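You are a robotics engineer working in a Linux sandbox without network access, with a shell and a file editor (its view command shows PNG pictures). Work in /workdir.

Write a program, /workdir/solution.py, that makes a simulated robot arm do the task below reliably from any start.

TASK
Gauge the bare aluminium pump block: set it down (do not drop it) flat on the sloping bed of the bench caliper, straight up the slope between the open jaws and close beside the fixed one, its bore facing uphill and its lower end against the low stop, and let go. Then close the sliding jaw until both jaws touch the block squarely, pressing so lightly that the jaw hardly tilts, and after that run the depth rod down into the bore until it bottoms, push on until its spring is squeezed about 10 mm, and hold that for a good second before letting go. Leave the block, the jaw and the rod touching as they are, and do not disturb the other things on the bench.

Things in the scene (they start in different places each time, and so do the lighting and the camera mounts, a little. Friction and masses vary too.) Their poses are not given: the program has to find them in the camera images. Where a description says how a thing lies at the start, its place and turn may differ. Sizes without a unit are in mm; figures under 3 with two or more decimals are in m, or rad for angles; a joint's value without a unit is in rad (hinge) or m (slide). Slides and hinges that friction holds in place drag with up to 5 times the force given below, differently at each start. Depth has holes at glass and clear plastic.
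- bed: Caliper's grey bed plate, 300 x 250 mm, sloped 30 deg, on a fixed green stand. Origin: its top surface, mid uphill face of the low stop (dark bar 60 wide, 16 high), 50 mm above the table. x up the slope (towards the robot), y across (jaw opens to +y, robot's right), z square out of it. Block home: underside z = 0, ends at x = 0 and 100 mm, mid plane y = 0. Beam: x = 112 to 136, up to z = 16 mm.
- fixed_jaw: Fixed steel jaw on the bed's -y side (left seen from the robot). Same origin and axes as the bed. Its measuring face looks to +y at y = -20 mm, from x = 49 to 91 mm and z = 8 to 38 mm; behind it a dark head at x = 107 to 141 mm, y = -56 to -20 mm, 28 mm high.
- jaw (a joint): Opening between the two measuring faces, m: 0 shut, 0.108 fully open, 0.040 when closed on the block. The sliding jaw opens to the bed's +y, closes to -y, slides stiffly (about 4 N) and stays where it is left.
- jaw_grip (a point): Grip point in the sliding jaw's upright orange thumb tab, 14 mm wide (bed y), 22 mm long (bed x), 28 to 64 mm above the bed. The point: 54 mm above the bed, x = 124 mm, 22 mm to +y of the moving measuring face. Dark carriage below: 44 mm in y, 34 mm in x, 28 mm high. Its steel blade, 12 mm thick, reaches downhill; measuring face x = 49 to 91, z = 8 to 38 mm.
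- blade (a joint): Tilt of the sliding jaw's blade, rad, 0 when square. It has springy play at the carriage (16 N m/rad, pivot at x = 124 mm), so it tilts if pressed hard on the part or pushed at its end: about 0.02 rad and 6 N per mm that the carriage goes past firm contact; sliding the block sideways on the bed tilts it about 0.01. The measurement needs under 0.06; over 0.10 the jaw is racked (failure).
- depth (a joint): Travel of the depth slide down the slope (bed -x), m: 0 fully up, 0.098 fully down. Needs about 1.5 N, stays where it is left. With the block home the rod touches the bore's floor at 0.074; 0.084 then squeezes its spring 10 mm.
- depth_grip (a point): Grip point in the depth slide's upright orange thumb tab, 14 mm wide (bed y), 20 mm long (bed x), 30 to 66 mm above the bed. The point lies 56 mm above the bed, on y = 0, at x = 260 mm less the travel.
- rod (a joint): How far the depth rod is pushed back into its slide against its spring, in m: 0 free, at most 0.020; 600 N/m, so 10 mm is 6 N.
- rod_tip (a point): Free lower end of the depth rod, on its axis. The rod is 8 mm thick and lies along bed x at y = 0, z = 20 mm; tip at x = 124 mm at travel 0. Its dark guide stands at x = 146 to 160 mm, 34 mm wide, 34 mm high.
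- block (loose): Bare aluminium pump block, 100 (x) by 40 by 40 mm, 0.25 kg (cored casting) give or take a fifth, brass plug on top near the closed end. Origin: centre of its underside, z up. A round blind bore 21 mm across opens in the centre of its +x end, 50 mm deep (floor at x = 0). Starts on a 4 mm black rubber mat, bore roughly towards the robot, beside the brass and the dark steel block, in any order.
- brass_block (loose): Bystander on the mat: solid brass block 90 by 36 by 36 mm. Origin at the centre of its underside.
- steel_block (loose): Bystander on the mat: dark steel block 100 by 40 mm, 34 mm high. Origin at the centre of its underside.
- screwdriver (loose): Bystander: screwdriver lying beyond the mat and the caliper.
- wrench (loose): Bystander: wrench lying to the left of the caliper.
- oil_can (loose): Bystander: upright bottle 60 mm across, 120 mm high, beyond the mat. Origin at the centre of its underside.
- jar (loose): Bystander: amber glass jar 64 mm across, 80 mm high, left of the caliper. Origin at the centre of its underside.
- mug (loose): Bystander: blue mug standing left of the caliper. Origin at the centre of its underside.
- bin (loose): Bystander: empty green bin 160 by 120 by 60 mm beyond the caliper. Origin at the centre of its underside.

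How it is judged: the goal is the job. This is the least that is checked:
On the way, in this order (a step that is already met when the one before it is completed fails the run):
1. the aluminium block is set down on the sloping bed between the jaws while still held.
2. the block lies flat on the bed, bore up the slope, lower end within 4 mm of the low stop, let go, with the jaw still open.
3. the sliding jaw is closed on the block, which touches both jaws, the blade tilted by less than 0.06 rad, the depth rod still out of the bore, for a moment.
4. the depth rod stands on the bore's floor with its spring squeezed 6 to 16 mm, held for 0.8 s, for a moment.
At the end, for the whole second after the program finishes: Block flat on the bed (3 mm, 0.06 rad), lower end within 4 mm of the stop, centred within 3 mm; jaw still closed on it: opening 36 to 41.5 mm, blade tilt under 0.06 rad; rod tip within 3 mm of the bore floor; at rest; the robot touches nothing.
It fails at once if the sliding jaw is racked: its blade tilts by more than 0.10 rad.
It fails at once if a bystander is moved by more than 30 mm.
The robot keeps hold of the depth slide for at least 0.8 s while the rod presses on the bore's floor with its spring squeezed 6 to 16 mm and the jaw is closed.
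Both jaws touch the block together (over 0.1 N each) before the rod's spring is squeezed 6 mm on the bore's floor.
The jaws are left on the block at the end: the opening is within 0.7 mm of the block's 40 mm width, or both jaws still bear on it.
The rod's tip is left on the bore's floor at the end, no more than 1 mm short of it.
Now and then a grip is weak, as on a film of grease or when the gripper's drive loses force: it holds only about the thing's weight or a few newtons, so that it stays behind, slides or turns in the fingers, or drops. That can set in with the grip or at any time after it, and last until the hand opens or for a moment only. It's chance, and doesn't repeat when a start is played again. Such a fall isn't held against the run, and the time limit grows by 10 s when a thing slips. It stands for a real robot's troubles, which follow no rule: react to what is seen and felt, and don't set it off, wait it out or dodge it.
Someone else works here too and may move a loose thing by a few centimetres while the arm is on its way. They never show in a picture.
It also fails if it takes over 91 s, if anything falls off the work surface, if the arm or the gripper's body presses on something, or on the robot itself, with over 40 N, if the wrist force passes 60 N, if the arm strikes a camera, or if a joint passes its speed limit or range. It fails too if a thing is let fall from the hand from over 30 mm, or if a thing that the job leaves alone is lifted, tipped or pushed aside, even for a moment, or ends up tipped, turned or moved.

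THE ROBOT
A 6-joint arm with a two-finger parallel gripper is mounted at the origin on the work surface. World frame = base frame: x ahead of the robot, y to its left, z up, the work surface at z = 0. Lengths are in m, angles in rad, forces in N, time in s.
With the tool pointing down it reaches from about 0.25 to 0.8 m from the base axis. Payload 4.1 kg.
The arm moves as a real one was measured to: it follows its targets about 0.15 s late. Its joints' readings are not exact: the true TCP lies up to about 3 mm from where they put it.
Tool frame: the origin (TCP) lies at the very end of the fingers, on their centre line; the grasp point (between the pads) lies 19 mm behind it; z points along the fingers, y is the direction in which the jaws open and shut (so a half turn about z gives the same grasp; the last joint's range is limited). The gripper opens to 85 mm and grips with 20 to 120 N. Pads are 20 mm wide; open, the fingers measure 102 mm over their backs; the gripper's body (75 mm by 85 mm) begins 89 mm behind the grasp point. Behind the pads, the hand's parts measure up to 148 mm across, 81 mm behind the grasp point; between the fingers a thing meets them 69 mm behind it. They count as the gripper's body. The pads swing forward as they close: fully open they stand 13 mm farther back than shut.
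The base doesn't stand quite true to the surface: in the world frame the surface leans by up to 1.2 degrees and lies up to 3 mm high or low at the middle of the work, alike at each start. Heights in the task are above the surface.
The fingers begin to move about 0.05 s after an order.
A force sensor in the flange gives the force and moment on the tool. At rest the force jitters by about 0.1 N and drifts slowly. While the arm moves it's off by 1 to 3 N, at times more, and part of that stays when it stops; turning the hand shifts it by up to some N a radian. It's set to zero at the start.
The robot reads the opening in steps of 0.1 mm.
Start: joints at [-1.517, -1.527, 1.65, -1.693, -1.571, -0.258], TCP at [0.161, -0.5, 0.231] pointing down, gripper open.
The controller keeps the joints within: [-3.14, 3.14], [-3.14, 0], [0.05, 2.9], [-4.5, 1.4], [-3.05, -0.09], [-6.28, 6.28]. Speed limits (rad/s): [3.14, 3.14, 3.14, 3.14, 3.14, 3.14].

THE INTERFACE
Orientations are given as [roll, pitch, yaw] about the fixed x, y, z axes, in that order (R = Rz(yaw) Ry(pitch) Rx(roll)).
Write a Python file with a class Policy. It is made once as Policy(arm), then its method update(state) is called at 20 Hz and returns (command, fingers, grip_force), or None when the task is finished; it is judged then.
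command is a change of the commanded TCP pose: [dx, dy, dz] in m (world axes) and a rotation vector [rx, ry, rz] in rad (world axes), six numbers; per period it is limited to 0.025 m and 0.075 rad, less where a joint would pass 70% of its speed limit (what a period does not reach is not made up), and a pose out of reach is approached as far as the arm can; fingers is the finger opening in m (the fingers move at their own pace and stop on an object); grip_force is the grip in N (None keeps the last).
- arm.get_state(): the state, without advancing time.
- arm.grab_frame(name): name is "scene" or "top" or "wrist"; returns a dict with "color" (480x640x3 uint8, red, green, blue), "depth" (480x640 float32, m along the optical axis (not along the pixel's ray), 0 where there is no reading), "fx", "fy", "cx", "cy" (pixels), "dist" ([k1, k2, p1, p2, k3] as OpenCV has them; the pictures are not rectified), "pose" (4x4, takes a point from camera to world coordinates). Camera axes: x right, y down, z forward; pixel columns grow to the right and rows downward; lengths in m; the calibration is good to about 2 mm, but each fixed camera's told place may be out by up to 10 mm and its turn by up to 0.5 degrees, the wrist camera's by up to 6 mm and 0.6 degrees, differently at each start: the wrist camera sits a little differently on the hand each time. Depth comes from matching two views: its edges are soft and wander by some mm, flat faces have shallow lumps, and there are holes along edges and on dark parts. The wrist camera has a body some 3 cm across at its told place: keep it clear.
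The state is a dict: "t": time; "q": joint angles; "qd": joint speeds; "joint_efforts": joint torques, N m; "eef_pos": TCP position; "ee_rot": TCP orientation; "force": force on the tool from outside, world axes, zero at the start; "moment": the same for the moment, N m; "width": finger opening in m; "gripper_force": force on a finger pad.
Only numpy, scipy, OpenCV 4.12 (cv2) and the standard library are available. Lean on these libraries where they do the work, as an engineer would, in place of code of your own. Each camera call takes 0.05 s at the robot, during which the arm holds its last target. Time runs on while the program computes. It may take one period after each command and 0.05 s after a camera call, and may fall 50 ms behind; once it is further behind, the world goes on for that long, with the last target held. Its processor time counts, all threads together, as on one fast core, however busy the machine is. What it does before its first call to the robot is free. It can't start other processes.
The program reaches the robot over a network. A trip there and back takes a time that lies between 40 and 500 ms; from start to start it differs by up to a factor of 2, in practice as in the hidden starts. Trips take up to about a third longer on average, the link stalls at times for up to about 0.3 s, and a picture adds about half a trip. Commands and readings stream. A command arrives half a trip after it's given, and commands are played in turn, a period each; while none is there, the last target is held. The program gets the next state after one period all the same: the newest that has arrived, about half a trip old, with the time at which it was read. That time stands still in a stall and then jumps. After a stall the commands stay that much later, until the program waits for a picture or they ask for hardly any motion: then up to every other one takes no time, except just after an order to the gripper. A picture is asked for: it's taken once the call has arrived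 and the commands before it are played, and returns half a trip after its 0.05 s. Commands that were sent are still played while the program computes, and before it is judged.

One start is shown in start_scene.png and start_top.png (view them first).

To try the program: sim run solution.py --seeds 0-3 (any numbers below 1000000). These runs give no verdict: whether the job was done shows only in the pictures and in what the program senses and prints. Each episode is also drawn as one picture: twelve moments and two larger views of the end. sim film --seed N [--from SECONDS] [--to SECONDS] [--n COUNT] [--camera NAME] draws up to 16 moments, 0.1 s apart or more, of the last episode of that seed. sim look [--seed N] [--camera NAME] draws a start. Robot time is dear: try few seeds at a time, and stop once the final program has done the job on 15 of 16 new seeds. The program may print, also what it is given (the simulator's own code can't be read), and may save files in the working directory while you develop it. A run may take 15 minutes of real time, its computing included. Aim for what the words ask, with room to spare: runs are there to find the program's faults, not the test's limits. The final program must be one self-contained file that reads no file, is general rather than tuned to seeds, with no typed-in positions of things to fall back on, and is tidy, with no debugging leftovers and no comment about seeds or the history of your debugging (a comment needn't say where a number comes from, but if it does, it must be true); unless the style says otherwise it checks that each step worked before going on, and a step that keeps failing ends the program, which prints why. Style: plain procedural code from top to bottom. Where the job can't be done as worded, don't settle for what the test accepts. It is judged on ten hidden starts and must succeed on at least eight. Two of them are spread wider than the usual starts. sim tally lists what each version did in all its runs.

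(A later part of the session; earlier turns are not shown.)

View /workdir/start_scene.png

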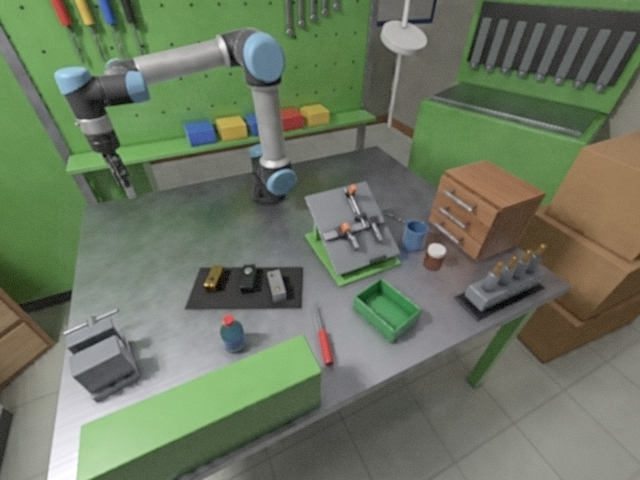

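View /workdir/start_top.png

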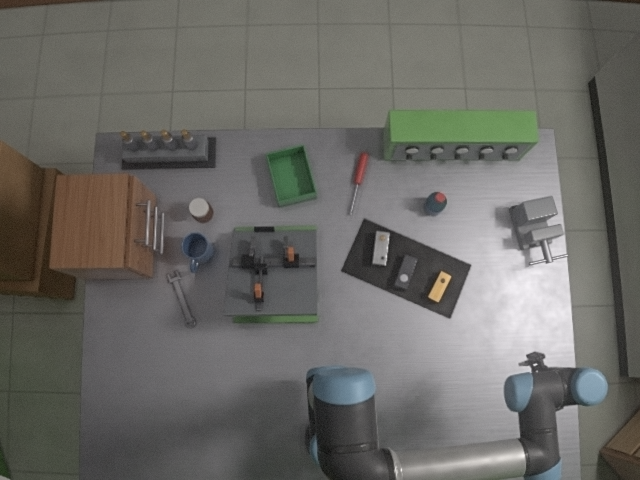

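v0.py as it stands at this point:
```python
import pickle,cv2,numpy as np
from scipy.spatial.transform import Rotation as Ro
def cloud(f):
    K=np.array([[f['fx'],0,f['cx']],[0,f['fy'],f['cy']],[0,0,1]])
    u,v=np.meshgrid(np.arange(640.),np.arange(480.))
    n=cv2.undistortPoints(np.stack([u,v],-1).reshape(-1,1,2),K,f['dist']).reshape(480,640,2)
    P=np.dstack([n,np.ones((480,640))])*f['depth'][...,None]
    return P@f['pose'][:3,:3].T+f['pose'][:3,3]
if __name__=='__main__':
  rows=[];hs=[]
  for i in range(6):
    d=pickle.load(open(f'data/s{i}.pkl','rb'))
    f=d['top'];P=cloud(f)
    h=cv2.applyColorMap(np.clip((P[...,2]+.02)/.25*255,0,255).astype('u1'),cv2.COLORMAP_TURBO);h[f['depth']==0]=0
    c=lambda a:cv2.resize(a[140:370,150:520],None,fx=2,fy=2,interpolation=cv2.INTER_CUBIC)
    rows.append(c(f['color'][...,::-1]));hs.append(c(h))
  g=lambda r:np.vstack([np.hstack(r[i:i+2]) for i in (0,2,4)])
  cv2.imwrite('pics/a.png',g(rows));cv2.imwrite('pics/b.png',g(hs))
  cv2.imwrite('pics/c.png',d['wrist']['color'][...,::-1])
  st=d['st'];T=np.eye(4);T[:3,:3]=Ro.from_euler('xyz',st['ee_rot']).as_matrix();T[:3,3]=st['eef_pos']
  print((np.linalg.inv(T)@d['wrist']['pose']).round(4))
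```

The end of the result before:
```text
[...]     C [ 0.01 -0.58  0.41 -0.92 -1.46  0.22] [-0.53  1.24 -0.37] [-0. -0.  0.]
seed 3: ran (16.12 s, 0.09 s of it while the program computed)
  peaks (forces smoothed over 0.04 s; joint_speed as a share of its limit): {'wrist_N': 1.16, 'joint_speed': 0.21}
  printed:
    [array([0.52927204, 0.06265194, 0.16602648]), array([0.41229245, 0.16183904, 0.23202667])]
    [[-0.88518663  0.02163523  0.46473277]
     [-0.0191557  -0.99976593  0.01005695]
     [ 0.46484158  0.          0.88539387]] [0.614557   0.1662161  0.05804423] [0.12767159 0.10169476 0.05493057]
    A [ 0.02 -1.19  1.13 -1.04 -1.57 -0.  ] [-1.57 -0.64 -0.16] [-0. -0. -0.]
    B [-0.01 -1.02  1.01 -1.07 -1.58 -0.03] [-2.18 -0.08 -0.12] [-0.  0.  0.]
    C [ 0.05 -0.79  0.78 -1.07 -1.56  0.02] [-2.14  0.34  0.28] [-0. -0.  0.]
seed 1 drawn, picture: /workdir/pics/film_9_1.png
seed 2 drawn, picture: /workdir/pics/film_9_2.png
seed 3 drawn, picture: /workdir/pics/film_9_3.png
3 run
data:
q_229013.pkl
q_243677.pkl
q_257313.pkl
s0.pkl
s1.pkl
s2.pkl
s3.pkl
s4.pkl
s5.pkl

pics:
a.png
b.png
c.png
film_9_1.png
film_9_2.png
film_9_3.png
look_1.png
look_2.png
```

```bash
cd /workdir; cd data; mv q_229013.pkl q1.pkl; mv q_243677.pkl q2.pkl; mv q_257313.pkl q3.pkl; cd ..; cat > kin.py <<'E'
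import numpy as np
from scipy.spatial.transform import Rotation as Ro
from scipy.optimize import least_squares
def fk(q,L=0):
    T=np.diag([-1.,-1,1,1])
    for t,d,a,al in zip(q,[.1625,0,0,.1333,.0997,.0996+L],[0,-.425,-.3922,0,0,0],[np.pi/2,0,0,np.pi/2,-np.pi/2,0]):
        c,s,ca,sa=np.cos(t),np.sin(t),np.cos(al),np.sin(al)
        T=T@np.array([[c,-s*ca,s*sa,a*c],[s,c*ca,-c*sa,a*s],[0,sa,ca,d],[0,0,0,1]])
    return T
if __name__=='__main__':
    T=fk([-1.517112, -1.527108,  1.649616, -1.6932  , -1.5708  , -0.25812]);print(T.round(4));L=T[2,3]-.23115;print(L)
    for tilt in (30,20,15,10,5,0):
        t=np.radians(tilt)
        # planar reach with elbow at 0.35 rad
        D=np.sqrt(.425**2+.3922**2+2*.425*.3922*np.cos(.35))
        z=.075+(L+.0996)*np.cos(t)+.0997*np.sin(t)-.1625
        x=np.sqrt(D*D-z*z)+.0997*np.cos(t)-(L+.0996)*np.sin(t)
        z+=.06;x2=np.sqrt(D*D-z*z)+.0997*np.cos(t)-(L+.0996)*np.sin(t)-.035
        print(tilt,np.hypot(x+.02,.1333).round(3),np.hypot(x2+.02,.1333).round(3))
E
python3 kin.py; cat > v2.py <<'E'
from v0 import *
d=pickle.load(open('data/q2.pkl','rb'));e=pickle.load(open('data/q3.pkl','rb'))
cv2.imwrite('pics/a.png',np.vstack([np.hstack([x[k]['color'][...,::-1] for x in (d,e)]) for k in 'ABC']))
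cv2.imwrite('pics/b.png',np.vstack([np.hstack([x[k]['color'][...,::-1] for x in (d,e)]) for k in ('b1','b2','b4')]))
E
python3 v2.py
```

View /workdir/pics/a.png

View /workdir/pics/b.png

View /workdir/pics/film_9_2.png

```text
[[-9.518e-01 -3.068e-01 -0.000e+00  1.603e-01]
 [-3.068e-01  9.518e-01  1.000e-04 -4.996e-01]
 [-0.000e+00  1.000e-04 -1.000e+00  4.396e-01]
 [ 0.000e+00  0.000e+00  0.000e+00  1.000e+00]]
0.2084065283995861
30 0.736 0.682
20 0.789 0.734
15 0.817 0.762
10 0.846 0.79
5 0.874 0.82
0 0.904 0.849
```

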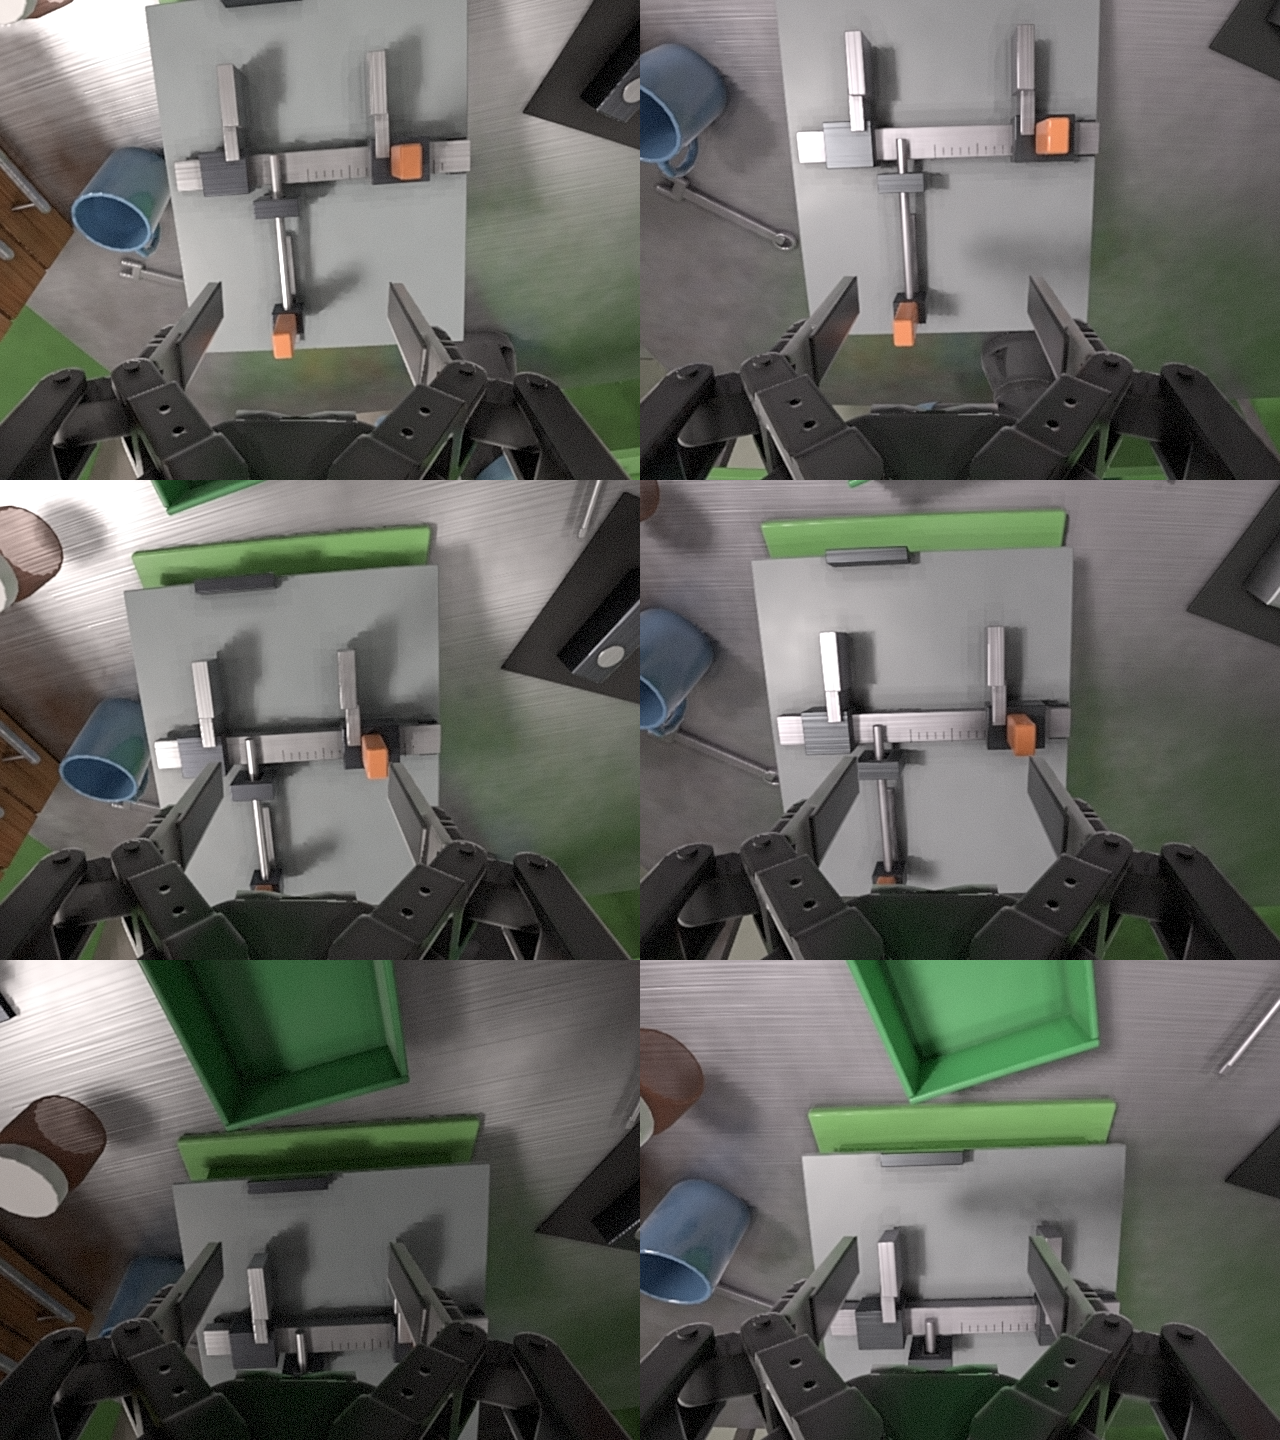

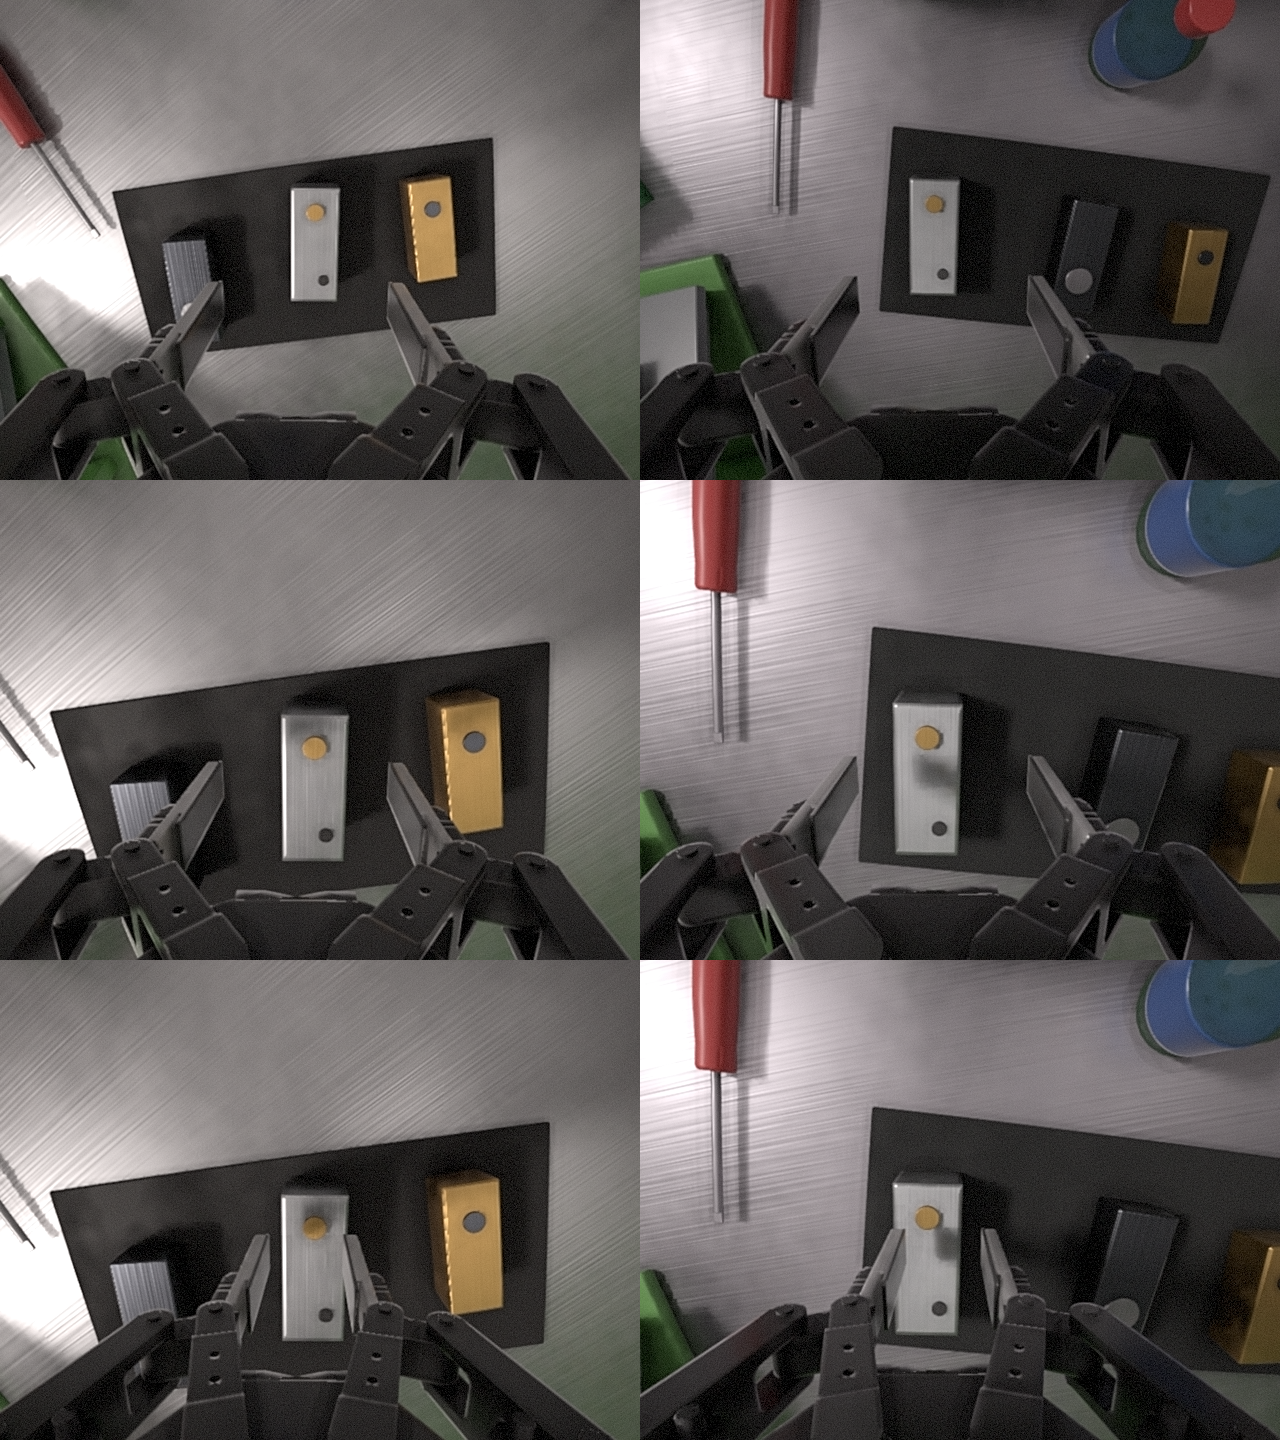

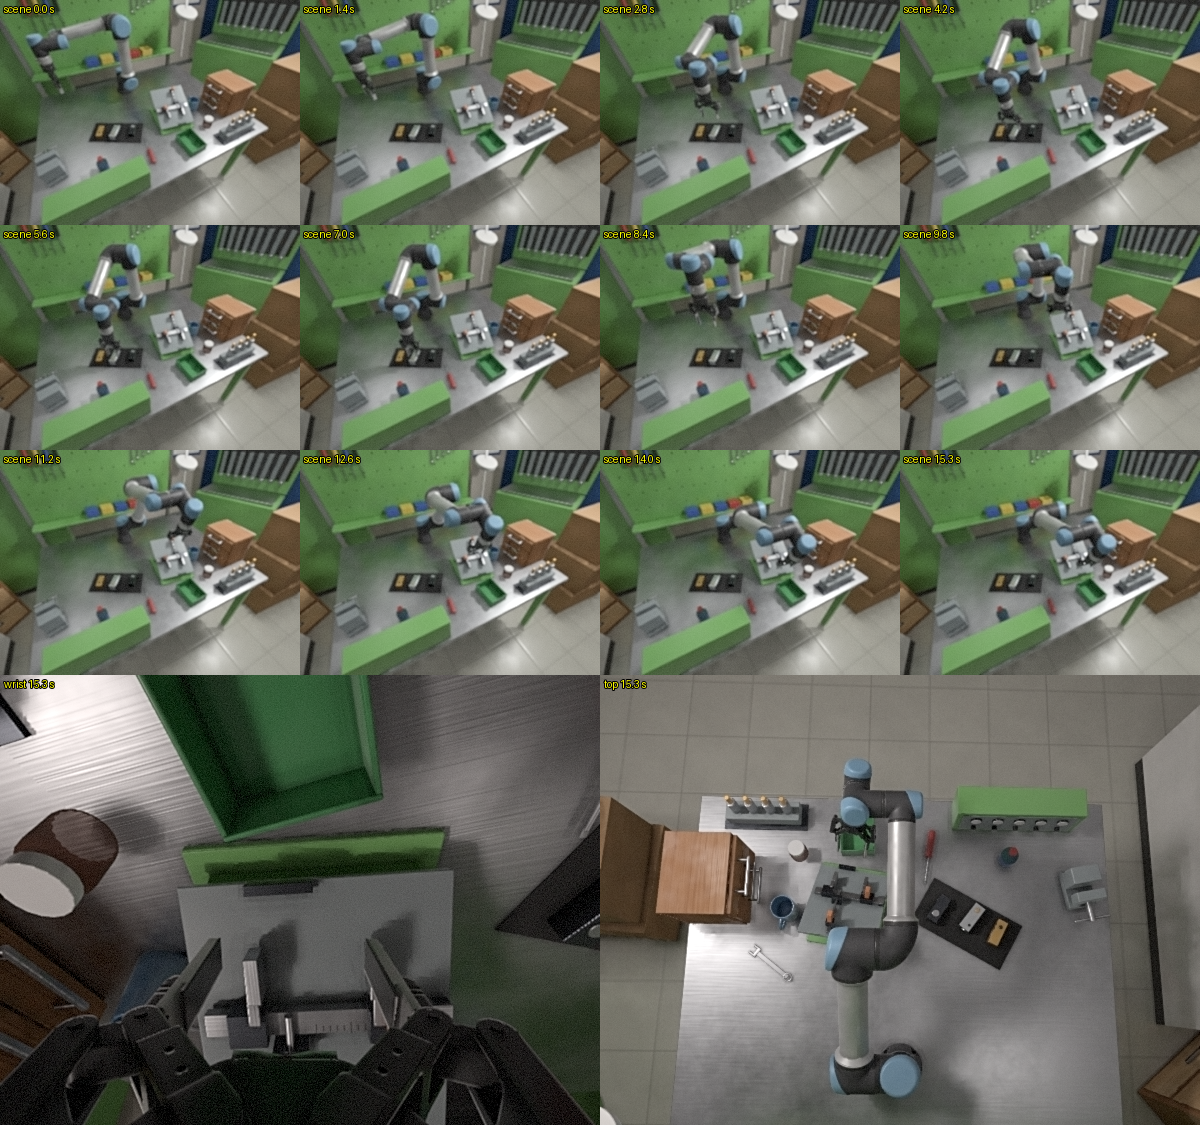

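```bash
cd /workdir; cat > v3.py <<'E'
from v0 import *
np.set_printoptions(suppress=True,linewidth=200)
def plane(Q,ts):
    m=np.ones(len(Q),bool)
    for t in ts:
        c=Q[m].mean(0);n=np.linalg.eigh(np.cov((Q[m]-c).T))[1][:,0];n*=np.sign(n[2]);r=(Q-c)@n;m=abs(r)<t
    return c,n,r[m].std()
rows=[]
for i in (1,2,3):
    d=pickle.load(open(f'data/q{i}.pkl','rb'));B,O=d['bed'];row=[]
    for k in 'ABC':
        P=cloud(d[k]);L=(P-O)@B;m=(d[k]['depth']>0)&(L[...,0]>.02)&(L[...,0]<.27)&(L[...,1]>-.06)&(L[...,1]<.15)&(abs(L[...,2])<.02)
        c,n,s=plane(P[m],(.008,.004,.002,.002));print(i,k,n.round(4),'slope',np.degrees(np.arccos(n[2])).round(2),'yaw',np.degrees(np.arctan2(n[1],n[0])).round(2),'off',((c-O-B@[.1,0,0])@n).round(4),s.round(5))
        h=(P-c)@n
        if k=='B':
            for lo,hi in((-.004,.004),(-.01,.07)):
                im=cv2.applyColorMap(np.clip((h-lo)/(hi-lo)*255,0,255).astype('u1'),cv2.COLORMAP_TURBO);im[d[k]['depth']==0]=0;row.append(im)
    for k in ('start','b1','b2'):
        P=cloud(d[k]);m=(d[k]['depth']>0)&(abs(P[...,2])<.02)&(cv2.blur(d[k]['color'][...,1],(5,5))>70)
        c,n,s=plane(P[m],(.008,.004,.003,.003));print(i,k,n.round(4),((c-[.5,0,0])@n).round(4),s.round(5))
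        h=(P-c)@n
        if k!='start':
            m=(abs(h-.044)<.003);m[:,:240]=0;m[:,370:]=0;m=cv2.erode(cv2.medianBlur(m.astype('u1'),3),np.ones((7,7)))&m>0
            c2,n2,s=plane(P[m],(.002,.001,.001));print('    top',n2.round(4),((c2-c)@n).round(4),s.round(5))
    lo,hi=.038,.05;im=cv2.applyColorMap(np.clip((h-lo)/(hi-lo)*255,0,255).astype('u1'),cv2.COLORMAP_TURBO);im[d[k]['depth']==0]=0;row.append(im)
    rows.append(np.hstack(row))
cv2.imwrite('pics/a.png',np.vstack(rows))
for j,(st,p,R) in enumerate(d['log']):
    if j%4==0: print(j,round(st['t'],2),(1000*(st['eef_pos']-p)).round(2),st['force'].round(2),st['moment'].round(3),round(st['width'],4),round(st['gripper_force'],1))
E
python3 v3.py
```

View /workdir/pics/a.png

```text
1 A [0.4746 0.0849 0.8761] slope 28.82 yaw 10.15 off 0.0198 0.00052
1 B [0.4744 0.0847 0.8762] slope 28.81 yaw 10.12 off 0.0199 0.0005
1 C [0.4749 0.0848 0.8759] slope 28.85 yaw 10.12 off 0.02 0.00045
1 start [-0.0062 -0.009   0.9999] 0.0066 0.00084
1 b1 [-0.0055 -0.0048  1.    ] 0.0058 0.0008
    top [-0.0058 -0.0012  1.    ] 0.0438 0.0005
1 b2 [-0.0054 -0.0047  1.    ] 0.0053 0.00074
    top [-0.0048 -0.0061  1.    ] 0.0438 0.00049
2 A [ 0.4853 -0.076   0.871 ] slope 29.42 yaw -8.9 off -0.0016 0.00073
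2 B [ 0.4857 -0.0759  0.8708] slope 29.44 yaw -8.88 off -0.0018 0.00071
2 C [ 0.4855 -0.0762  0.8709] slope 29.44 yaw -8.92 off -0.0014 0.00068
2 start [-0.0006 -0.0043  1.    ] -0.0031 0.00085
2 b1 [-0.005   0.0008  1.    ] -0.0001 0.00079
    top [-0.0022  0.0025  1.    ] 0.0441 0.00051
2 b2 [-0.0049  0.0007  1.    ] 0.0001 0.00073
    top [-0.0037  0.0007  1.    ] 0.0441 0.00048
3 A [0.4924 0.0178 0.8702] slope 29.52 yaw 2.07 off 0.0017 0.00072
3 B [0.4925 0.0179 0.8701] slope 29.53 yaw 2.09 off 0.002 0.0007
3 C [0.4926 0.0176 0.8701] slope 29.53 yaw 2.04 off 0.0024 0.00068
3 start [-0.0083 -0.0099  0.9999] 0.0064 0.00084
3 b1 [-0.0067 -0.0075  0.9999] 0.0064 0.00077
    top [-0.0078 -0.0079  0.9999] 0.0441 0.0005
3 b2 [-0.0066 -0.0075  0.9999] 0.0066 0.00073
    top [-0.0073 -0.0085  0.9999] 0.0441 0.00048
0 0.0 [-0.32 -0.21  0.05] [0. 0. 0.] [-0.005  0.001  0.004] 0.0854 0.0
4 0.62 [-7.93 -5.15  1.21] [-0.28  0.06  0.  ] [-0.011  0.02   0.003] 0.085 0.0
8 0.81 [-22.59 -14.68   3.39] [-0.66 -0.27 -1.07] [-0.034  0.049  0.001] 0.085 0.0
12 1.02 [-36.09 -23.5    5.43] [-0.97 -0.05 -0.2 ] [-0.026  0.039 -0.008] 0.085 0.0
16 1.22 [-49.76 -32.49   7.53] [-1.1  -0.7  -0.65] [-0.028  0.044 -0.008] 0.085 0.0
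20 1.41 [-64.4  -42.09   9.76] [-0.28 -0.72 -1.03] [-0.026  0.047  0.001] 0.085 0.0
24 1.62 [-71.99 -47.22  10.94] [-1.1  -0.24  0.56] [-0.015  0.04  -0.009] 0.085 0.0
28 1.82 [-75.65 -49.74  11.52] [-0.91 -0.5   0.08] [-0.009  0.026 -0.013] 0.085 0.0
32 2.02 [-77.72 -51.2   11.86] [-1.96  0.27  0.28] [-0.006  0.027 -0.007] 0.085 0.0
36 2.23 [-76.4  -50.38  11.69] [-0.71 -0.3   0.01] [ 0.003  0.01  -0.006] 0.085 0.0
40 2.41 [-75.73 -49.92  11.61] [-1.38 -0.46  1.46] [ 0.006  0.005 -0.001] 0.085 0.0
44 2.6 [-69.5  -45.79  10.68] [-1.    0.2  -1.33] [ 0.007 -0.    -0.005] 0.085 0.0
48 2.83 [-53.35 -35.14   8.23] [-1.36  0.76 -0.03] [ 0.018 -0.01   0.003] 0.085 0.0
52 3.02 [-41.72 -27.43   6.42] [-1.48 -0.36 -0.76] [ 0.025 -0.02  -0.005] 0.085 0.0
56 3.23 [-25.69 -16.85   3.93] [-1.42 -0.67 -0.31] [ 0.022 -0.023 -0.   ] 0.085 0.0
60 3.4 [-11.94  -7.8    1.77] [-1.79 -0.3  -0.62] [ 0.013 -0.022 -0.019] 0.085 0.0
64 3.62 [-1.72 -1.06  0.21] [-1.55  0.17 -0.83] [ 0.016 -0.005 -0.01 ] 0.085 0.0
68 3.82 [-0.14 -0.07 -0.01] [-1.71 -0.06 -0.23] [ 0.006  0.019 -0.007] 0.085 0.0
72 3.99 [-0.32  0.03  1.54] [-1.85  0.01 -0.77] [-0.013  0.02  -0.008] 0.085 0.0
76 4.44 [-6.44  1.08 32.97] [-2.17  0.09  0.3 ] [-0.003  0.042 -0.005] 0.085 0.0
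80 4.64 [-11.89   1.9   62.29] [-2.49  0.84  1.07] [ 0.003  0.052 -0.004] 0.085 0.0
84 4.83 [-7.13  1.1  37.72] [-1.58  1.1  -1.24] [-0.003 -0.    -0.001] 0.085 0.0
88 5.04 [-1.29  0.23  5.44] [-0.93  0.16 -1.15] [-0.018 -0.025  0.006] 0.085 0.0
92 5.21 [-0.23  0.05  0.5 ] [-1.75  0.13 -0.52] [-0.003  0.014  0.002] 0.085 0.0
96 5.44 [-0.03  0.01 -0.  ] [-1.49  0.38 -0.04] [-0.007  0.01  -0.009] 0.085 0.0
100 5.86 [-0.01  0.01  0.  ] [-1.37  0.29 -0.49] [-0.005  0.01  -0.002] 0.0803 0.0
104 6.05 [-0.02  0.01 -0.  ] [-1.45  0.3  -0.12] [0.008 0.015 0.001] 0.058 0.0
108 6.27 [-0.01 -0.    0.01] [-1.44  0.4  -0.32] [ 0.001  0.014 -0.003] 0.058 0.0
112 6.47 [-0.02 -0.02 -0.01] [-1.46  0.56 -0.23] [-0.001  0.012 -0.003] 0.058 0.0
116 6.91 [-0.02  0.01 -0.02] [-1.41  0.23 -0.16] [ 0.007  0.014 -0.004] 0.052 0.0
120 7.11 [-0.01 -0.   -0.  ] [-1.54  0.42 -0.19] [-0.001  0.012 -0.004] 0.04 0.0
124 7.3 [-0.01  0.01 -0.01] [-1.42  0.52 -0.23] [-0.001  0.021 -0.001] 0.04 0.0
128 7.51 [ 0.06 -0.02 -0.91] [-1.63  0.26 -0.47] [-0.002  0.017 -0.004] 0.04 0.0
132 7.9 [  1.66  -0.28 -21.95] [-1.7  0.4 -0.1] [-0.002  0.021 -0.005] 0.0414 0.0
136 8.11 [  4.26  -0.68 -57.93] [-1.21 -0.25 -0.71] [ 0.006  0.023 -0.008] 0.0722 0.0
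140 8.31 [  6.41  -1.11 -83.09] [-1.74  0.1  -0.86] [-0.008  0.012 -0.005] 0.085 0.0
144 8.5 [  7.31  -1.39 -90.17] [-1.07 -0.06 -0.66] [-0.002  0.023 -0.007] 0.085 0.0
148 8.69 [  6.4   -1.31 -75.52] [-1.26  0.57 -0.3 ] [0.005 0.028 0.001] 0.085 0.0
152 8.9 [  3.47  -0.77 -38.18] [-1.2  -0.48 -0.83] [0.008 0.027 0.001] 0.085 0.0
156 9.1 [ 4.44 -8.97 -6.86] [-0.7   0.31 -0.03] [ 0.002  0.033 -0.001] 0.085 0.0
160 9.29 [ 13.02 -31.96   3.33] [-1.65 -0.63 -0.31] [-0.064  0.007 -0.012] 0.085 0.0
164 9.51 [ 22.13 -54.62   6.76] [-0.41 -1.15  0.02] [-0.07  -0.047 -0.005] 0.085 0.0
168 9.68 [ 31.44 -77.18   9.65] [-1.38 -1.24  0.4 ] [-0.066 -0.099 -0.009] 0.085 0.0
172 9.9 [ 34.85 -84.94  10.65] [-1.27 -1.1   0.51] [-0.057 -0.215 -0.002] 0.085 0.0
176 10.11 [ 35.01 -84.86  10.61] [-1.65  0.27 -0.54] [-0.035 -0.326 -0.006] 0.085 0.0
180 10.3 [ 33.22 -80.28  10.04] [-2.12 -1.15  0.6 ] [-0.007 -0.449 -0.008] 0.085 0.0
184 10.5 [ 27.06 -65.26   8.15] [-2.69 -0.09  0.8 ] [ 0.015 -0.556 -0.022] 0.085 0.0
188 10.71 [ 17.43 -42.     5.24] [-0.66  0.17 -0.51] [ 0.035 -0.657 -0.03 ] 0.085 0.0
192 10.91 [  7.05 -16.93   2.08] [-1.64 -0.07  0.06] [ 0.074 -0.727 -0.046] 0.085 0.0
196 11.08 [ 1.45 -3.42  0.38] [-1.23  0.62 -0.8 ] [ 0.068 -0.757 -0.036] 0.085 0.0
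200 11.31 [ 0.07 -0.17  0.  ] [-1.39 -0.37 -0.43] [ 0.012 -0.77  -0.008] 0.085 0.0
204 11.49 [-1.14  0.31  0.78] [-1.57 -0.64 -0.16] [ 0.006 -0.763 -0.011] 0.085 0.0
208 11.93 [-24.46   6.78  16.93] [-1.5  -0.17 -0.2 ] [ 0.003 -0.751 -0.014] 0.085 0.0
212 12.13 [-44.99  12.67  31.49] [-1.96  0.58  0.95] [ 0.026 -0.646 -0.017] 0.085 0.0
216 12.32 [-27.72   7.86  19.54] [-2.07  0.38 -0.06] [-0.006 -0.79  -0.009] 0.085 0.0
220 12.53 [-3.86  1.02  2.42] [-1.32 -0.13 -0.12] [-0.019 -0.872  0.004] 0.085 0.0
224 12.72 [-0.35  0.07  0.12] [-1.89 -0.   -0.03] [ 0.005 -0.774 -0.014] 0.085 0.0
228 12.93 [-1.19 -0.69  1.01] [-2.18 -0.08 -0.12] [ 0.006 -0.76  -0.011] 0.085 0.0
232 13.34 [-24.96 -15.19  21.61] [-2.43 -0.03  0.42] [ 0.011 -0.736 -0.006] 0.085 0.0
236 13.53 [-48.45 -29.83  42.52] [-2.47 -1.1  -0.27] [-0.042 -0.618  0.019] 0.085 0.0
240 13.74 [-26.71 -16.69  23.84] [-1.95 -0.79  0.69] [ 0.024 -0.799 -0.016] 0.085 0.0
244 13.95 [-4.27 -2.62  3.37] [-1.4   0.44 -0.41] [ 0.059 -0.883 -0.033] 0.085 0.0
248 14.15 [-0.35 -0.2   0.13] [-2.08  0.02  0.01] [ 0.014 -0.778 -0.008] 0.085 0.0
```

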